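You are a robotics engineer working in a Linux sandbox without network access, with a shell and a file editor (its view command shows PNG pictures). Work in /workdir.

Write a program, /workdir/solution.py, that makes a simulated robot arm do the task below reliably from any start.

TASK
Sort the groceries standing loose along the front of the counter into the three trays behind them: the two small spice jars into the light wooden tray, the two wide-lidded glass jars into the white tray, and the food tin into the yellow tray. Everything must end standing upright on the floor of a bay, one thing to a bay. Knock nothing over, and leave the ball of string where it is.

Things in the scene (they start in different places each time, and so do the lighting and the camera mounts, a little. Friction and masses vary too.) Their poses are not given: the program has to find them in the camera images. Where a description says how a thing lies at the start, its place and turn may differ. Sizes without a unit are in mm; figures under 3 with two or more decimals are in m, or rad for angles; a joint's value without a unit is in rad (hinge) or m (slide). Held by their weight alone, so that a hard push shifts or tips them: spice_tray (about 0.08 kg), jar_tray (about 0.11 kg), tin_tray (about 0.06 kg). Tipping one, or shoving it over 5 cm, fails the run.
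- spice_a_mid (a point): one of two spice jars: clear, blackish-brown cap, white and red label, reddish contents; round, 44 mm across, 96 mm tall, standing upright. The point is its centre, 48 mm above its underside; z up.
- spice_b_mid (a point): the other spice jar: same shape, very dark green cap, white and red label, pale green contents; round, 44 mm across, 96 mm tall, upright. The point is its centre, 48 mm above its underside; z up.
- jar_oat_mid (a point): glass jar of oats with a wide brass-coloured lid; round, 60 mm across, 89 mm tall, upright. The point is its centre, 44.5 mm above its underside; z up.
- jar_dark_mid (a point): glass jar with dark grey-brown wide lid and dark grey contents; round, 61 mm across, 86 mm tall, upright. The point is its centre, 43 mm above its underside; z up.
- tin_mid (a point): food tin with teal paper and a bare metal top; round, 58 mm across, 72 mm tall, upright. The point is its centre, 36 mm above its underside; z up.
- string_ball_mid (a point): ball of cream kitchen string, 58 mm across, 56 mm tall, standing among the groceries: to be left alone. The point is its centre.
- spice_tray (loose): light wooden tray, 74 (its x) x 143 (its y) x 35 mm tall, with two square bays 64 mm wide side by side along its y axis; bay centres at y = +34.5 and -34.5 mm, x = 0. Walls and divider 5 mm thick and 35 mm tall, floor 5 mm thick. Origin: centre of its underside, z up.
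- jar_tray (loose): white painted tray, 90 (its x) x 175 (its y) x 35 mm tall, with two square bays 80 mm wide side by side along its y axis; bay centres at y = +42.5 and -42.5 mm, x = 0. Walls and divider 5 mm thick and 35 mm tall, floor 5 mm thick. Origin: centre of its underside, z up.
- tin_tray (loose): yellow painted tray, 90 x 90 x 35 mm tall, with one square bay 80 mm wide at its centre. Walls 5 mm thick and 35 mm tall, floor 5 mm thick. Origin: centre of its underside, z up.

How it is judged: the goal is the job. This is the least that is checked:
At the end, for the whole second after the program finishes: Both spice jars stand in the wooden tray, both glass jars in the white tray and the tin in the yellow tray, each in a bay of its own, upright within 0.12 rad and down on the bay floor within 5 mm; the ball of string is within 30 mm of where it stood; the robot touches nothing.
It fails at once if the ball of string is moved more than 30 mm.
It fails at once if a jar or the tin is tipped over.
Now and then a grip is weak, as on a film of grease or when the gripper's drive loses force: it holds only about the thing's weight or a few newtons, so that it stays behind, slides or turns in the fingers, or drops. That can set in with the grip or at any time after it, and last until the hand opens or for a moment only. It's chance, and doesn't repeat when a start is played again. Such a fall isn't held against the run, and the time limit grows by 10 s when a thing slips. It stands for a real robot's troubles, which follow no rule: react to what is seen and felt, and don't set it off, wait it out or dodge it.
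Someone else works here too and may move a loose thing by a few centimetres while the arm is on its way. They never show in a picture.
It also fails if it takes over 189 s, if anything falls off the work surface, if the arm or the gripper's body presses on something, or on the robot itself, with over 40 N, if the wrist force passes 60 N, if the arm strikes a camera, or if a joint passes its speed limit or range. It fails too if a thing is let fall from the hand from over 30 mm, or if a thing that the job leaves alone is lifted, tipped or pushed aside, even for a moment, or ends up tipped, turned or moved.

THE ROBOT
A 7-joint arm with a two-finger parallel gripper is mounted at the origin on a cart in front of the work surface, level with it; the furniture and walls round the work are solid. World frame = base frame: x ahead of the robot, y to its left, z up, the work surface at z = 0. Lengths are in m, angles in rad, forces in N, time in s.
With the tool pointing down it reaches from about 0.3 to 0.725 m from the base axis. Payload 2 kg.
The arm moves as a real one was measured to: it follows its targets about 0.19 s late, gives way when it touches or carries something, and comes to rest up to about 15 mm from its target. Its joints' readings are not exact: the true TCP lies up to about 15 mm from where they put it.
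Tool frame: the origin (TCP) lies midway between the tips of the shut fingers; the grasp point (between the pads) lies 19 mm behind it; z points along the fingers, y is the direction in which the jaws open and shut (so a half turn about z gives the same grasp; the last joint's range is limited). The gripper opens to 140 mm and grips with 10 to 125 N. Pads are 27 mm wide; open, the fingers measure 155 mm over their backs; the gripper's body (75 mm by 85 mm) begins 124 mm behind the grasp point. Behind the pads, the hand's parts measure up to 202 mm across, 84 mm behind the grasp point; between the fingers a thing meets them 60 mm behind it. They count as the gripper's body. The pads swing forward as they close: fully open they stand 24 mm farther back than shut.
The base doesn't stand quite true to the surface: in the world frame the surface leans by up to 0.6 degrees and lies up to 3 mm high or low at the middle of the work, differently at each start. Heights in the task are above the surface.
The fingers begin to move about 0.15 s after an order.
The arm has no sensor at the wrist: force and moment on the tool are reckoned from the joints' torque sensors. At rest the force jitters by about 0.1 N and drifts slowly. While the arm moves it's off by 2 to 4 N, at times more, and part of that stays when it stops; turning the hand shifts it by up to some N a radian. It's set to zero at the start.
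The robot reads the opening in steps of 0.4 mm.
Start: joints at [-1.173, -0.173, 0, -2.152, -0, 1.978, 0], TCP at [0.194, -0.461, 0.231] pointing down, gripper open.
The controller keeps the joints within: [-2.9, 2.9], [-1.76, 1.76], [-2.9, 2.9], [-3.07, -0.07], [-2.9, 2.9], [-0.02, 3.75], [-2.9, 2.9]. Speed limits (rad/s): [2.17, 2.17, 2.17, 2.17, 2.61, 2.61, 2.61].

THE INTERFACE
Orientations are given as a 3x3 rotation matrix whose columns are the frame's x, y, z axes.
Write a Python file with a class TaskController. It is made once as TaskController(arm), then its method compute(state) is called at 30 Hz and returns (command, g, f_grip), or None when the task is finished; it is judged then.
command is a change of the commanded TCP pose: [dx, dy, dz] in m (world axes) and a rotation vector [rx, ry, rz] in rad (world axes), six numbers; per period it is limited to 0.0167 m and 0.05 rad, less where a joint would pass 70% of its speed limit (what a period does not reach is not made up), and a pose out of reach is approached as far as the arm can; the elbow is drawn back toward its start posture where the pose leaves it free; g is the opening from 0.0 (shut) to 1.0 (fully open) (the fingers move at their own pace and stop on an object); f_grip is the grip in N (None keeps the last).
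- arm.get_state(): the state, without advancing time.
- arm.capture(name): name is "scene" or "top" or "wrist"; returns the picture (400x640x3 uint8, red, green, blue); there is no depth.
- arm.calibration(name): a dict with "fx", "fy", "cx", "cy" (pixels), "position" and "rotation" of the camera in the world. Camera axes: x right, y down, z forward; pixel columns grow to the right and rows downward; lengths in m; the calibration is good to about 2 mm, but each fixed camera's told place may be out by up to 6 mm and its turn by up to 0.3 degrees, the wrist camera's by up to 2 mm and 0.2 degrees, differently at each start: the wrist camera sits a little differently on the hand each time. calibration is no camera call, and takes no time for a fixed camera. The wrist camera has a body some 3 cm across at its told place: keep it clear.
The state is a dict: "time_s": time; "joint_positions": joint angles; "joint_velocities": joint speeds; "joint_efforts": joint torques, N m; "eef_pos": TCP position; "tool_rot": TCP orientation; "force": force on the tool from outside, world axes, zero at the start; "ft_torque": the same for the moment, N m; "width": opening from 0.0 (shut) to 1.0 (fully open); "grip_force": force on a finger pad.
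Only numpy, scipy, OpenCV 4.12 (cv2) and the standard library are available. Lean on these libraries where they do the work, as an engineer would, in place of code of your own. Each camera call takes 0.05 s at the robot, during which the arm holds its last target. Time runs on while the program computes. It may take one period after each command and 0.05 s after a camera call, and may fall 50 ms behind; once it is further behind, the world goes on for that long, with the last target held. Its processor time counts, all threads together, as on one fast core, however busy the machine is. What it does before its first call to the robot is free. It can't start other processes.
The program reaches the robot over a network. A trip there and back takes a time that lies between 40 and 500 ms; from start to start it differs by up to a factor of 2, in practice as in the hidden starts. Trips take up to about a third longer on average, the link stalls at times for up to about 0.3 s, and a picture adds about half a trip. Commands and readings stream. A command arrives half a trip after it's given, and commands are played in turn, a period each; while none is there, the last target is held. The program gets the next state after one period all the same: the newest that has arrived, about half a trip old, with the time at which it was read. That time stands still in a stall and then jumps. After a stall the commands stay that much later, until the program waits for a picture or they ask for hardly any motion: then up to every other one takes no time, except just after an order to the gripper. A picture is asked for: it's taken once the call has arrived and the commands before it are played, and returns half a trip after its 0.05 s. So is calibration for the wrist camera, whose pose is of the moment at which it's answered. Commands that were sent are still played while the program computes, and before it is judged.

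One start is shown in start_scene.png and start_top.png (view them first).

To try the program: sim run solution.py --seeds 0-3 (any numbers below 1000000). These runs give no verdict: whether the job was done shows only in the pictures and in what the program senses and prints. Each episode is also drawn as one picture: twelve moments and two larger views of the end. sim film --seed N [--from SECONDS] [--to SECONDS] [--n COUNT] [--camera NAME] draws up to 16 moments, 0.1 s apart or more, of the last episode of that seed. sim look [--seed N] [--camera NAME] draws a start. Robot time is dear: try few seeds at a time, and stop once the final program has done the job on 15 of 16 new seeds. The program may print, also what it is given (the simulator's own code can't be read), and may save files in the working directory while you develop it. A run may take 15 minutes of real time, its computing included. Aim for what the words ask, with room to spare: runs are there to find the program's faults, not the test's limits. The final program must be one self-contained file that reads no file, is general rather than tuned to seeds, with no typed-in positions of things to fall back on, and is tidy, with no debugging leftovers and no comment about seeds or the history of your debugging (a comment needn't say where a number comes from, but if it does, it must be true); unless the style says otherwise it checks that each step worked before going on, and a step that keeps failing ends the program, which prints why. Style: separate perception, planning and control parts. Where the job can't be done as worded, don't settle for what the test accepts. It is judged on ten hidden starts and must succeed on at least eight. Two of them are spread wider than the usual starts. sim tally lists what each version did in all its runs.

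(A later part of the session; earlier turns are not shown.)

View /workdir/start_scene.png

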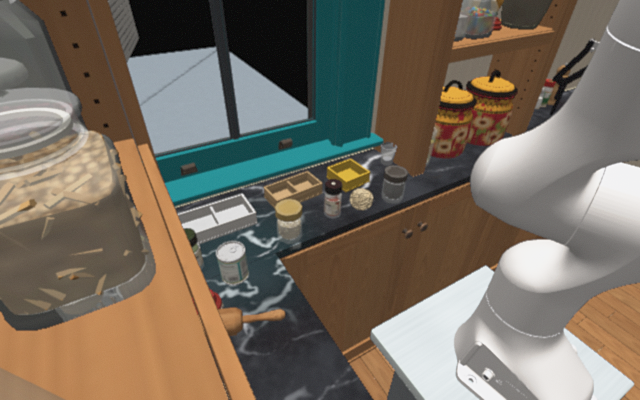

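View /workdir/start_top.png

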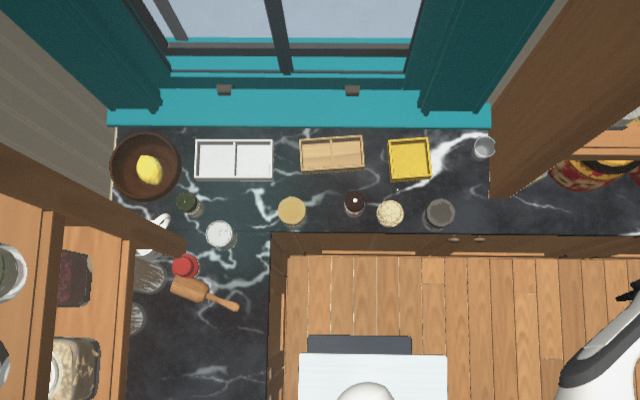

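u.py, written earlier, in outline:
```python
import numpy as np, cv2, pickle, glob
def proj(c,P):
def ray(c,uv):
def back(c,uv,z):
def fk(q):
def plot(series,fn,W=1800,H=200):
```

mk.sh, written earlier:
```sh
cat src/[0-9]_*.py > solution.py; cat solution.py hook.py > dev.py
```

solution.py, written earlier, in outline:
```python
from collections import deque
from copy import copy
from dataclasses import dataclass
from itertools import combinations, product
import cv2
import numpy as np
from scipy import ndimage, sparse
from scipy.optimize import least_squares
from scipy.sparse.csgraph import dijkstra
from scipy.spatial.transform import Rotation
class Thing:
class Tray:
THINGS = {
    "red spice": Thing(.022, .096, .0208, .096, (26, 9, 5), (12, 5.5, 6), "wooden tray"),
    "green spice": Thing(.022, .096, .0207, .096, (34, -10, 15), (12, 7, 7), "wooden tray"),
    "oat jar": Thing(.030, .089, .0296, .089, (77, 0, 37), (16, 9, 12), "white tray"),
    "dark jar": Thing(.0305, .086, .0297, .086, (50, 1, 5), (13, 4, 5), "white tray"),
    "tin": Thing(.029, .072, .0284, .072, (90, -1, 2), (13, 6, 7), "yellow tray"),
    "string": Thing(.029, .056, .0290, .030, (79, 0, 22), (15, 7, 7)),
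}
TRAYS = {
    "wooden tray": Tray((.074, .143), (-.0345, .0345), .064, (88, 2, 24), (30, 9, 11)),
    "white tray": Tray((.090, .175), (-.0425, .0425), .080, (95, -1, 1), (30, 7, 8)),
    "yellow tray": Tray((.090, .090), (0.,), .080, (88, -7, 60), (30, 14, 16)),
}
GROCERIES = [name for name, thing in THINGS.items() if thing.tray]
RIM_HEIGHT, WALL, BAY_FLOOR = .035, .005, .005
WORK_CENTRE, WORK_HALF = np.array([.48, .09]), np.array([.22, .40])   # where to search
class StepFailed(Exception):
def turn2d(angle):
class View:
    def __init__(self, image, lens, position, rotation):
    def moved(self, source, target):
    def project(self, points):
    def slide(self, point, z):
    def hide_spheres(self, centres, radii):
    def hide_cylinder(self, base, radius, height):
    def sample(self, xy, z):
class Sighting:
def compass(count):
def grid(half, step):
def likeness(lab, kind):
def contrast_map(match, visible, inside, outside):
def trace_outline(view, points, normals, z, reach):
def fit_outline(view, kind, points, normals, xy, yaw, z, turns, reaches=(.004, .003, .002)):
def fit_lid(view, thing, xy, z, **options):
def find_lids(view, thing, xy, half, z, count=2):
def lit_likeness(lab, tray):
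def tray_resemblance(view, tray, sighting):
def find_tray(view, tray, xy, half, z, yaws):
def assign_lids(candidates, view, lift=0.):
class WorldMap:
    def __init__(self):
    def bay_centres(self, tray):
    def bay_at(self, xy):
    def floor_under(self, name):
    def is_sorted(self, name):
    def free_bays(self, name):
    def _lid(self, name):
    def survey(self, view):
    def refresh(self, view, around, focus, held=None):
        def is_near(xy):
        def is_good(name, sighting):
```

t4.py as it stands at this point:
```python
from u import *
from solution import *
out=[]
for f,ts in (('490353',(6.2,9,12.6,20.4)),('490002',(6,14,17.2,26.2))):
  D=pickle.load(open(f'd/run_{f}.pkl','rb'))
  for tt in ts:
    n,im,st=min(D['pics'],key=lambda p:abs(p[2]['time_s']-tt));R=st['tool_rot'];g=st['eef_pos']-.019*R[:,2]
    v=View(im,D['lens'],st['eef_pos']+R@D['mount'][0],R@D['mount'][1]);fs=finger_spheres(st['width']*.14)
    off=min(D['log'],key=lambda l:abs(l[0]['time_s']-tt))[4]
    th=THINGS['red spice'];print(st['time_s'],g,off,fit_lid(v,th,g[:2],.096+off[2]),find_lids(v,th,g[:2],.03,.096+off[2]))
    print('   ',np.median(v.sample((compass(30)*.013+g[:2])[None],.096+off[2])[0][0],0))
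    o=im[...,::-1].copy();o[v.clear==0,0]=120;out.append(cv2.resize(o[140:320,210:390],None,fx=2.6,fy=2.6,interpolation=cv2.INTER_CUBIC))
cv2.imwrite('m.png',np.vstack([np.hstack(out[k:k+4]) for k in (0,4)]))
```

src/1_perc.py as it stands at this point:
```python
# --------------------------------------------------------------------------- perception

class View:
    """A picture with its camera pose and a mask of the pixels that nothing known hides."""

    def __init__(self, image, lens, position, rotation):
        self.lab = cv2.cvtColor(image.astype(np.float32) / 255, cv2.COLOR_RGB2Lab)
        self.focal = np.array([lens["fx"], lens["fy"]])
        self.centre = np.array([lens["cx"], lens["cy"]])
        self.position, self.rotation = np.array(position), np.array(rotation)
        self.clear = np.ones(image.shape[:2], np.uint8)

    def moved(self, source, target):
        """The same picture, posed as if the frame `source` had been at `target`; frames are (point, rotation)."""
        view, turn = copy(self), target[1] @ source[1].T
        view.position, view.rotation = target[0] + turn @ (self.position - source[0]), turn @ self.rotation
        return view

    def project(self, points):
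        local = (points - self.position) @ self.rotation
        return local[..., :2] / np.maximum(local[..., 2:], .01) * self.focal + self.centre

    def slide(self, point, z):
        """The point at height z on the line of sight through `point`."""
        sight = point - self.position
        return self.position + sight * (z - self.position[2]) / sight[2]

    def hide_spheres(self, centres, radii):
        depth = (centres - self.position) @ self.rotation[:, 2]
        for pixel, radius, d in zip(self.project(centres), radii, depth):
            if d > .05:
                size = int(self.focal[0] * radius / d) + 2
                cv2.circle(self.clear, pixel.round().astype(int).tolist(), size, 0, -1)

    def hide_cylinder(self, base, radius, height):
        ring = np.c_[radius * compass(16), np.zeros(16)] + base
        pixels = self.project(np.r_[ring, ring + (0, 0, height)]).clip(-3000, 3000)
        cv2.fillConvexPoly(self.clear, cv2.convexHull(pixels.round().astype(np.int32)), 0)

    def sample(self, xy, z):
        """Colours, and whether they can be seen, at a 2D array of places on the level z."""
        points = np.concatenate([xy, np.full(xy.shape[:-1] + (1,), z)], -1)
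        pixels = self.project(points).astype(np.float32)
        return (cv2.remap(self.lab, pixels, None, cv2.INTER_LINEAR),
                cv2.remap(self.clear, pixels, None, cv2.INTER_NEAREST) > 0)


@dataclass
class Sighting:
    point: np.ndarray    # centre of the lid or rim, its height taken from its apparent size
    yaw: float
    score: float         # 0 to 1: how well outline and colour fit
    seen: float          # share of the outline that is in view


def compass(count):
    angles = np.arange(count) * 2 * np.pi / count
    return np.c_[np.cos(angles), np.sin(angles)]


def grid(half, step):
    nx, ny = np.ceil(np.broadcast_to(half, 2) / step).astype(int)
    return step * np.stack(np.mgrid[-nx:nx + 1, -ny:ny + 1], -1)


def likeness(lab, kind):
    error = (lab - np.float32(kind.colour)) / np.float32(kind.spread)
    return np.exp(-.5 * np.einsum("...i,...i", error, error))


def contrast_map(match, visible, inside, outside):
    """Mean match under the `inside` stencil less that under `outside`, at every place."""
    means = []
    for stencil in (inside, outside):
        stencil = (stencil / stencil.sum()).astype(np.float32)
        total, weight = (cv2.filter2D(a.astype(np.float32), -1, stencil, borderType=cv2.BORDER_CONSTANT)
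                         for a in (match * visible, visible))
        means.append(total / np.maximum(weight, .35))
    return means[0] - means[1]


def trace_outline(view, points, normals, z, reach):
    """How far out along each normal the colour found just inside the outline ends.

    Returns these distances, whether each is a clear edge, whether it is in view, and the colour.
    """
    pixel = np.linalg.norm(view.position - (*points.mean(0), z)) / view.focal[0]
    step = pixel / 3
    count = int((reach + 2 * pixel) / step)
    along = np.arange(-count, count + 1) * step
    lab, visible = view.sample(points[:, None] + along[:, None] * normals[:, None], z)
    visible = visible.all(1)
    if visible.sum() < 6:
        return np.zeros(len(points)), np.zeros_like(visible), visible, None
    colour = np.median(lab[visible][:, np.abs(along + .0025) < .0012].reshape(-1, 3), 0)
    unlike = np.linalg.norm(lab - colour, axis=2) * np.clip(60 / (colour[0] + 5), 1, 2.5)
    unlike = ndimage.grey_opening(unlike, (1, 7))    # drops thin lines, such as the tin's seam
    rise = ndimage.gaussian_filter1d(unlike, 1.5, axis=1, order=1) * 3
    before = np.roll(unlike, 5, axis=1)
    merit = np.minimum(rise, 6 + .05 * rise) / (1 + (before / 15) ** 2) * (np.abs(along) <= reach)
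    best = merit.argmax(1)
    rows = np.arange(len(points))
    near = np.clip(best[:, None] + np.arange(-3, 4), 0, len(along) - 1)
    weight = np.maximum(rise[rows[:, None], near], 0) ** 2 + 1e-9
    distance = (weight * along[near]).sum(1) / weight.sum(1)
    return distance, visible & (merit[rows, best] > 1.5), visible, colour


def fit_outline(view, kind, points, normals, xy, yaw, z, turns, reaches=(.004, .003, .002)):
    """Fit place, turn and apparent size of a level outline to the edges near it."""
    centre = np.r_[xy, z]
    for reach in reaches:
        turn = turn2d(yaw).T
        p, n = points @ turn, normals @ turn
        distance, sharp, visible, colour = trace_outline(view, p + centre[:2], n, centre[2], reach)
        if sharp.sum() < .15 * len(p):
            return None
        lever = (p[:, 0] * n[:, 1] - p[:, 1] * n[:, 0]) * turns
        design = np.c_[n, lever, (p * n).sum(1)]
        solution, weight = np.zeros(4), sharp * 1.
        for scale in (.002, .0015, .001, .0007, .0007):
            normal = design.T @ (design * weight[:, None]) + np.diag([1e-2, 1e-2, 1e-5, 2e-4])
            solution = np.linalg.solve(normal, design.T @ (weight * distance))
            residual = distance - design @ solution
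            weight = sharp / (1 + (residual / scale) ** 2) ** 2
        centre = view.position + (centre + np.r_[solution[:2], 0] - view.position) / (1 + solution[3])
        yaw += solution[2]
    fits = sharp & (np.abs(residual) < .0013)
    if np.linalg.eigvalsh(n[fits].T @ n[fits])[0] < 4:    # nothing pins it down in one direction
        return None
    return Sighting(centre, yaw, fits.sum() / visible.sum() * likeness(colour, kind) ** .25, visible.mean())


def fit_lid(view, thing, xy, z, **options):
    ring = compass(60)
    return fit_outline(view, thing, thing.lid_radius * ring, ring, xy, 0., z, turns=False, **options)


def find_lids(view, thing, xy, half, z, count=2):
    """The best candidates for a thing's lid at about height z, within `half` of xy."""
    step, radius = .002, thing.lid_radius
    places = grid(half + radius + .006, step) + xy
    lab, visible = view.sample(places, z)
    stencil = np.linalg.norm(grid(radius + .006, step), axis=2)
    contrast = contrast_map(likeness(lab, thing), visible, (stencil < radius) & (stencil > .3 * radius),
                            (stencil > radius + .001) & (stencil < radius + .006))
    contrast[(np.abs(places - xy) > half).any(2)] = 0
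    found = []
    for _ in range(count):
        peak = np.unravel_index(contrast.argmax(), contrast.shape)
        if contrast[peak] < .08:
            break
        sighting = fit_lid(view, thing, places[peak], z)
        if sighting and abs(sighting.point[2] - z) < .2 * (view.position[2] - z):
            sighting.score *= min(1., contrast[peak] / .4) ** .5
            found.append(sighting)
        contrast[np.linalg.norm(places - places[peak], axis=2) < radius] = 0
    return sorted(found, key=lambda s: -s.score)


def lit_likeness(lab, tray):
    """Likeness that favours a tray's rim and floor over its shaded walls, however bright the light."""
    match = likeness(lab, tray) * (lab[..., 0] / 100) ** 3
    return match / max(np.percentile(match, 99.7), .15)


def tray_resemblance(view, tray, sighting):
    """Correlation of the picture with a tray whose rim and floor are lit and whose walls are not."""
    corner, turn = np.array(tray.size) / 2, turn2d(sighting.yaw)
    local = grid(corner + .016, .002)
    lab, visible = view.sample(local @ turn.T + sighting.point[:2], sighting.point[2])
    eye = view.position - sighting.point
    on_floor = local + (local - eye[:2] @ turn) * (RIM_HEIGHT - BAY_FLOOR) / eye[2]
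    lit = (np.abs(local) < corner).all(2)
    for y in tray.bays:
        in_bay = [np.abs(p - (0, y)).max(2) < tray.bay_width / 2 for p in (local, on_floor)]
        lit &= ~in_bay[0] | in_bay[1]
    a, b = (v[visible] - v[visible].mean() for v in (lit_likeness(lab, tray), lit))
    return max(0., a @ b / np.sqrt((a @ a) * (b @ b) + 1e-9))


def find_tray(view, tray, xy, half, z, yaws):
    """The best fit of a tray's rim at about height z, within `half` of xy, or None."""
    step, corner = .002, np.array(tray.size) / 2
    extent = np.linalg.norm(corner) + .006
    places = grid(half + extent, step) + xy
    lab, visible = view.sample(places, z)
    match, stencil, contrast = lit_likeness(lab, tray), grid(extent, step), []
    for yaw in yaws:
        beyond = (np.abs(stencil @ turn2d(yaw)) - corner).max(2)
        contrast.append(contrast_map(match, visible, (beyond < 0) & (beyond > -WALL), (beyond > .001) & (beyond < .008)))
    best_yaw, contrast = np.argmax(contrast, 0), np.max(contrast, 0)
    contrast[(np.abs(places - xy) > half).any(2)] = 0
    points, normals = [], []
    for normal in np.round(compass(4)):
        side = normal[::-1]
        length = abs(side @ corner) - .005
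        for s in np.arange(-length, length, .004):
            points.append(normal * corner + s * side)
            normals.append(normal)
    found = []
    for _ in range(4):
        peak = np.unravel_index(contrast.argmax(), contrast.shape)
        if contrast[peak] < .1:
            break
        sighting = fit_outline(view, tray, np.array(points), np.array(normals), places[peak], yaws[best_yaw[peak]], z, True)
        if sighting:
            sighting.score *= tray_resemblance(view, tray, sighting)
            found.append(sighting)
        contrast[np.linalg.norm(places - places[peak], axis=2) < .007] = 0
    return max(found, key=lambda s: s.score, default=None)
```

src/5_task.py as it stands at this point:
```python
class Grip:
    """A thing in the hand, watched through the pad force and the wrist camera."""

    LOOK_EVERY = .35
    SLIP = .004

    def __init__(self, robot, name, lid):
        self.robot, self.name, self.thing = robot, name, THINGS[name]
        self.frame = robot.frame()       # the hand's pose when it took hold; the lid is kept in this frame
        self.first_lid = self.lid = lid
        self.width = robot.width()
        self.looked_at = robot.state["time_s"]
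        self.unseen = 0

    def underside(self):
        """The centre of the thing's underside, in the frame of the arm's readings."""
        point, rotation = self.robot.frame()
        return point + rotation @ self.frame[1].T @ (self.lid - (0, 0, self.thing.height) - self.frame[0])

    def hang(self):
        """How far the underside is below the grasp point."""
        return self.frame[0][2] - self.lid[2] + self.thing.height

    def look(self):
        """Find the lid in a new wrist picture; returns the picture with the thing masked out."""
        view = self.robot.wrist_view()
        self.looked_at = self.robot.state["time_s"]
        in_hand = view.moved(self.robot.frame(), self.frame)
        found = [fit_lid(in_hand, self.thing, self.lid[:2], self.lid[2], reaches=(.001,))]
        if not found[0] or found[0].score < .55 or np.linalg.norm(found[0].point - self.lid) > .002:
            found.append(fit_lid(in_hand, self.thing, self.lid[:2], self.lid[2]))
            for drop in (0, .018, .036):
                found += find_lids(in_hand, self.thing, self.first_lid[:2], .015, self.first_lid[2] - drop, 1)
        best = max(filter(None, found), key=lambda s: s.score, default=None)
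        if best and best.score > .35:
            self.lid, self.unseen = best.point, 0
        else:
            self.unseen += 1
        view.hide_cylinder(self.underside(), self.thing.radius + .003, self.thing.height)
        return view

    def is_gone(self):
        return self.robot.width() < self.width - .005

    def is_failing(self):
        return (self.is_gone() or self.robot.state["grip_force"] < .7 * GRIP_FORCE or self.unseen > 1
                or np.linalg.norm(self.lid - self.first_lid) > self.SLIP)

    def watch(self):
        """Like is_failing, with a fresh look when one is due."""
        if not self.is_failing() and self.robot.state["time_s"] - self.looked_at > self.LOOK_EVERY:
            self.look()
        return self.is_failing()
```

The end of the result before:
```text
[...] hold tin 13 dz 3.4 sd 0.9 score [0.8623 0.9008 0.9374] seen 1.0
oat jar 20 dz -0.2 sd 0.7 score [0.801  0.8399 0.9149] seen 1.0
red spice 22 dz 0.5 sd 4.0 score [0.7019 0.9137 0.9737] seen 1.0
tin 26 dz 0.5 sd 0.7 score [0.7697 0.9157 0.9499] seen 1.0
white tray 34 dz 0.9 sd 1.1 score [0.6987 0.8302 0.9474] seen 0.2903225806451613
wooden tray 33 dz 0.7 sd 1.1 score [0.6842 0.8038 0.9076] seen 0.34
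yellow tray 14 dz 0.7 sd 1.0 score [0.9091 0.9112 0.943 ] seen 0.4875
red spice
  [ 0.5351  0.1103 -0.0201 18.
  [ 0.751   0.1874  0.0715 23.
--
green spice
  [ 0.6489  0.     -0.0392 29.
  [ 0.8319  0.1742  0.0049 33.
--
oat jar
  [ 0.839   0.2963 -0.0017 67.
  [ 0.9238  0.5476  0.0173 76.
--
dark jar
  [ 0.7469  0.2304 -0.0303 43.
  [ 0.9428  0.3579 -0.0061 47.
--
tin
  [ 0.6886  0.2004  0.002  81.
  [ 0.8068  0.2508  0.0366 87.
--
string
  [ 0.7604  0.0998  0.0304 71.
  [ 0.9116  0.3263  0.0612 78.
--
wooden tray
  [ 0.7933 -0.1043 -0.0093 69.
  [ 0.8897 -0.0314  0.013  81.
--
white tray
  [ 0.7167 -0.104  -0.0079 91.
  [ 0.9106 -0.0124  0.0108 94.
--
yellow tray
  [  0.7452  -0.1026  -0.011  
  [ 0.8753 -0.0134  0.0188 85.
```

```bash
cd /workdir; cat > t8.py <<'E'
from u import *
from solution import *
import sys
out=[]
for a in sys.argv[1:]:
    f,tt,n=a.split(',');tt=float(tt);n=[k for k in THINGS if k.startswith(n)][0];D=load(f'd/run_{f}.pkl');L=min(D['looks'],key=lambda l:abs(l[0]-tt));t=THINGS[n]
    k,im,st=min(D['pics'],key=lambda p:abs(p[2]['time_s']-tt));R=st['tool_rot'];g=st['eef_pos']-.019*R[:,2];off=L[2]
    v=View(im,D['lens'],st['eef_pos']+R@D['mount'][0],R@D['mount'][1]);z=g[2]+t.height-grasp_height(t) if st['grip_force']>1 else t.height+off[2]
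    s=find_lids(v,t,g[:2],.02,z)[0];print(a,z,s)
    lab,_=v.sample(grid(.036,.00016)+s.point[:2],s.point[2]);o=(cv2.cvtColor(lab,cv2.COLOR_Lab2BGR).clip(0,1)*255).astype('u1');c=o.shape[0]//2
    for p in compass(40): cv2.circle(o,tuple((c+p*t.lid_radius/.00016).astype(int).tolist()),1,(0,0,255))
    out.append(o)
while len(out)%4: out.append(out[0]*0)
cv2.imwrite('m.png',np.vstack([np.hstack(out[k:k+4]) for k in range(0,len(out),4)]))
E
sed -i "s/^        if n==focus: S\[n\].append(\(.*\))$/        if n==focus: S[n].append(\1); abs(S[n][-1][0])>5 and msg.append((f,L[0],n,'dz',S[n][-1]))/" t7.py;  OMP_NUM_THREADS=1 python3 t7.py d/run*.pkl | grep " dz \["; python3 t8.py 490326,72.65,ti 490326,73.7,ti 490326,76.3,ti 490326,58.9,ti 490569,9,da 490569,10.2,da 488157,71.25,oa 489191,76.9,re
```

View /workdir/m.png

```text
d/run_490569.pkl 37.875 red spice dz [np.float64(18.70915115721481), np.float64(0.7018742859363556), np.float64(1.0)]
490326,72.65,ti 0.08394526067411795 Sighting(point=array([0.4836, 0.0303, 0.0808]), yaw=np.float64(0.0), score=np.float64(0.931027889251709), seen=np.float64(1.0))
490326,73.7,ti 0.13179719780335425 Sighting(point=array([0.4804, 0.0314, 0.1262]), yaw=np.float64(0.0), score=np.float64(0.8821070194244385), seen=np.float64(1.0))
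490326,76.3,ti 0.09319258122067398 Sighting(point=array([0.481 , 0.0314, 0.0889]), yaw=np.float64(0.0), score=np.float64(0.7616194079319636), seen=np.float64(1.0))
490326,58.9,ti 0.08433317428258574 Sighting(point=array([ 0.4642, -0.0442,  0.0809]), yaw=np.float64(0.0), score=np.float64(0.9449856440226236), seen=np.float64(1.0))
490569,9,da 0.08866032882783187 Sighting(point=array([0.4736, 0.0797, 0.0871]), yaw=np.float64(0.0), score=np.float64(0.9492129604021708), seen=np.float64(1.0))
490569,10.2,da 0.09440851045336654 Sighting(point=array([0.4754, 0.0789, 0.0898]), yaw=np.float64(0.0), score=np.float64(0.93023162484169), seen=np.float64(1.0))
488157,71.25,oa 0.14830151825067767 Sighting(point=array([0.5769, 0.1352, 0.14  ]), yaw=np.float64(0.0), score=np.float64(0.9157063166300455), seen=np.float64(1.0))
489191,76.9,re 0.08773848545695018 Sighting(point=array([ 0.4611, -0.1253,  0.0927]), yaw=np.float64(0.0), score=np.float64(0.8248347110617473), seen=np.float64(1.0))
```

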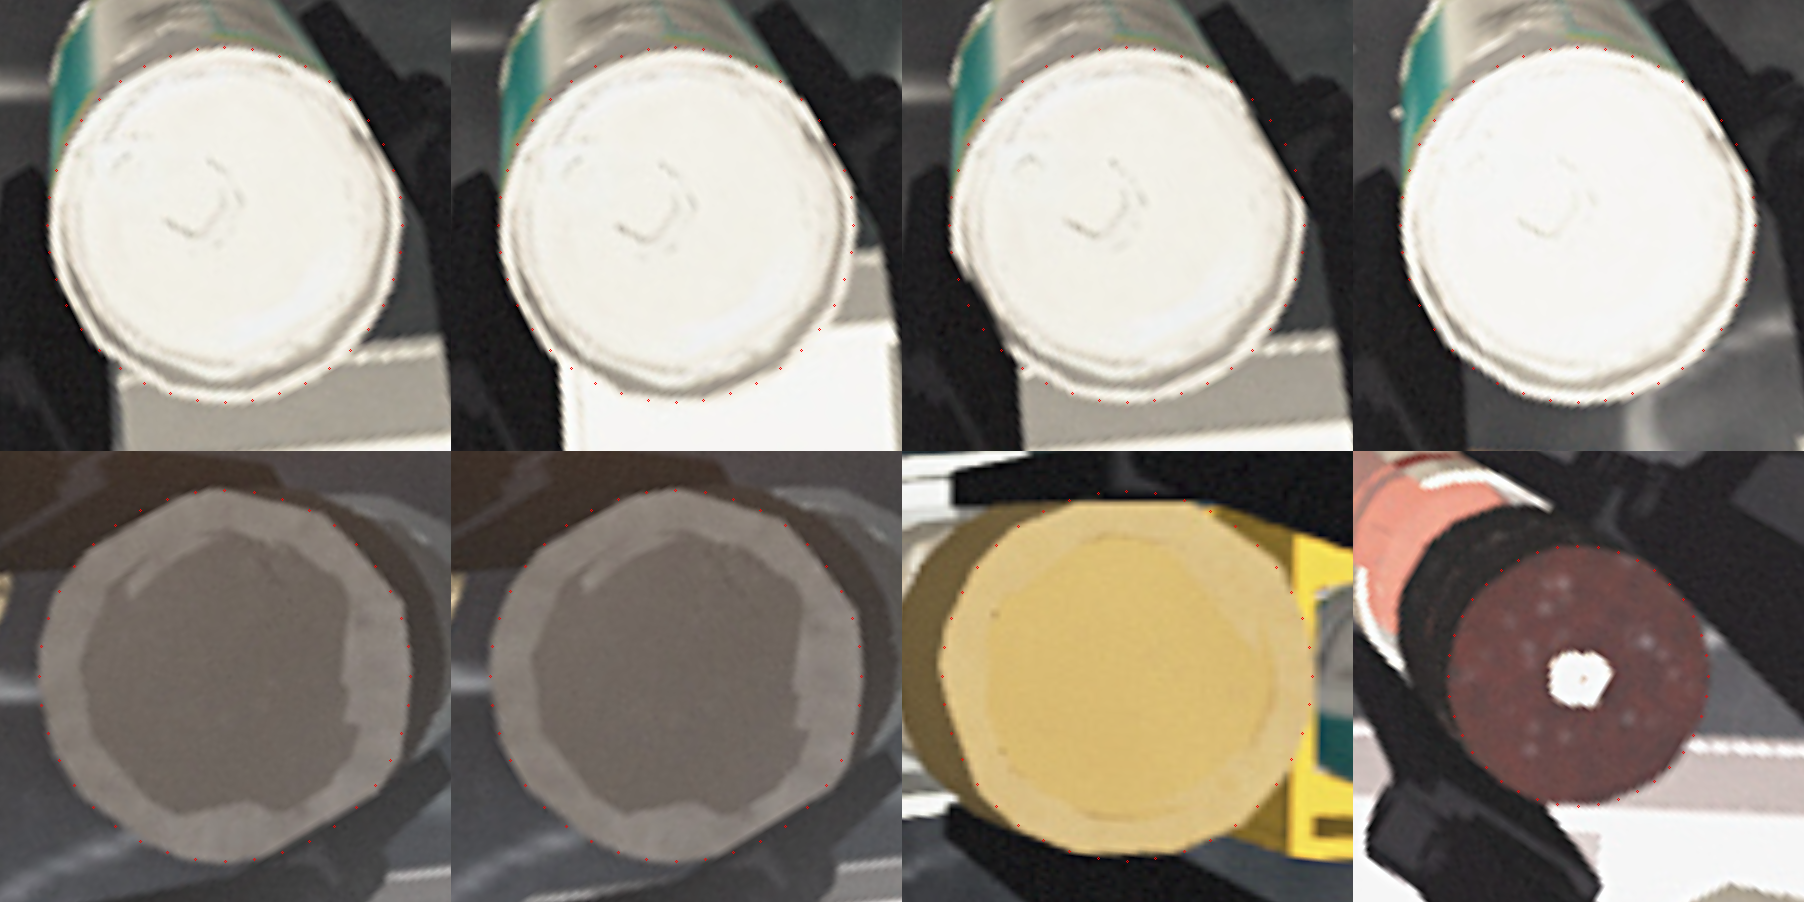

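```bash
cd /workdir; python3 - <<'E'
s=open('src/1_perc.py').read()
s=s.replace("""    for reach in reaches:
""","""    for reach in reaches:
        size_stiffness = .1 if reach > .003 else 2e-4     # the first, wide pass trusts the given height
""").replace("1e-5, 2e-4])","1e-5, size_stiffness])").replace("reaches=(.004, .003, .002)","reaches=(.004, .003, .002, .002)")
open('src/1_perc.py','w').write(s)
s=open('src/5_task.py').read()
a=s.index("        found = [fit_lid(in_hand");b=s.index("        view.hide_cylinder")
s=s[:a]+'''        best = fit_lid(in_hand, self.thing, self.lid[:2], self.lid[2], reaches=(.001,))
        if not (best and best.score > .55 and self._in_place(in_hand, best.point)):
            found = [fit_lid(in_hand, self.thing, self.lid[:2], self.lid[2])]
            for drop in (0, .012, .024, .036):
                found += find_lids(in_hand, self.thing, self.first_lid[:2], .015, self.first_lid[2] - drop, 1)
            best = max(filter(None, found), key=lambda s: s.score, default=None)
        if not best or best.score < .4:
            self.unseen += 1
        else:
            self.unseen = 0
            if not self._in_place(in_hand, best.point):
                self.lid, self.slipped = best.point, True
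'''+s[b:]
s=s.replace('''    def is_gone(self):''','''    def _in_place(self, view, point):
        """Whether a sighting matches the lid; the picture tells less along the line of sight than across it."""
        sight = (self.lid - view.position) / np.linalg.norm(self.lid - view.position)
        along = (point - self.lid) @ sight
        return abs(along) < .008 and np.linalg.norm(point - self.lid - along * sight) < .0014

    def is_gone(self):''')
s=s.replace("""        return (self.is_gone() or self.robot.state["grip_force"] < .7 * GRIP_FORCE or self.unseen > 1
                or np.linalg.norm(self.lid - self.first_lid) > self.SLIP)""","""        return self.slipped or self.unseen > 1 or self.is_gone() or self.robot.state["grip_force"] < .7 * GRIP_FORCE""").replace("    SLIP = .004\n","").replace("        self.unseen = 0\n\n","        self.unseen, self.slipped = 0, False\n\n")
open('src/5_task.py','w').write(s)
E
sh mk.sh;  OMP_NUM_THREADS=1 python3 t7.py d/run*.pkl
```

```text
d/run_489191.pkl 53.475 tin False [ 9. -9.] 0.98 0.63
d/run_489191.pkl 76.9083 grip red spice [-0.9 -1.6  7.1] 0 5
d/run_490326.pkl 29.6583 grip oat jar [0.3 0.3 3.5] 0 6
d/run_490569.pkl 14.3083 string False [ -6. -11.] 0.61 0.97
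dark jar 18 dz -0.2 sd 0.7 score [0.7065 0.7726 0.8945] seen 1.0
green spice 14 dz -0.1 sd 0.7 score [0.7035 0.7937 0.8743] seen 0.9333333333333333
hold dark jar 9 dz 1.3 sd 1.7 score [0.5764 0.742  0.8911] seen 1.0
hold green spice 7 dz 1.6 sd 1.3 score [0.8055 0.8294 0.8741] seen 1.0
hold oat jar 10 dz 2.7 sd 2.1 score [0.8207 0.8299 0.8924] seen 1.0
hold red spice 10 dz 2.2 sd 1.0 score [0.8779 0.8946 0.9785] seen 1.0
hold tin 13 dz 3.4 sd 0.9 score [0.8609 0.9006 0.938 ] seen 1.0
oat jar 20 dz -0.2 sd 0.7 score [0.801  0.8401 0.915 ] seen 1.0
red spice 22 dz -0.3 sd 0.7 score [0.8136 0.9001 0.9677] seen 1.0
tin 26 dz 0.5 sd 0.7 score [0.7702 0.9158 0.9501] seen 1.0
white tray 34 dz 0.9 sd 1.1 score [0.6956 0.8301 0.9474] seen 0.28225806451612906
wooden tray 33 dz 0.7 sd 1.1 score [0.6835 0.8038 0.9075] seen 0.34
yellow tray 14 dz 0.7 sd 1.0 score [0.9064 0.9107 0.9428] seen 0.4875
```

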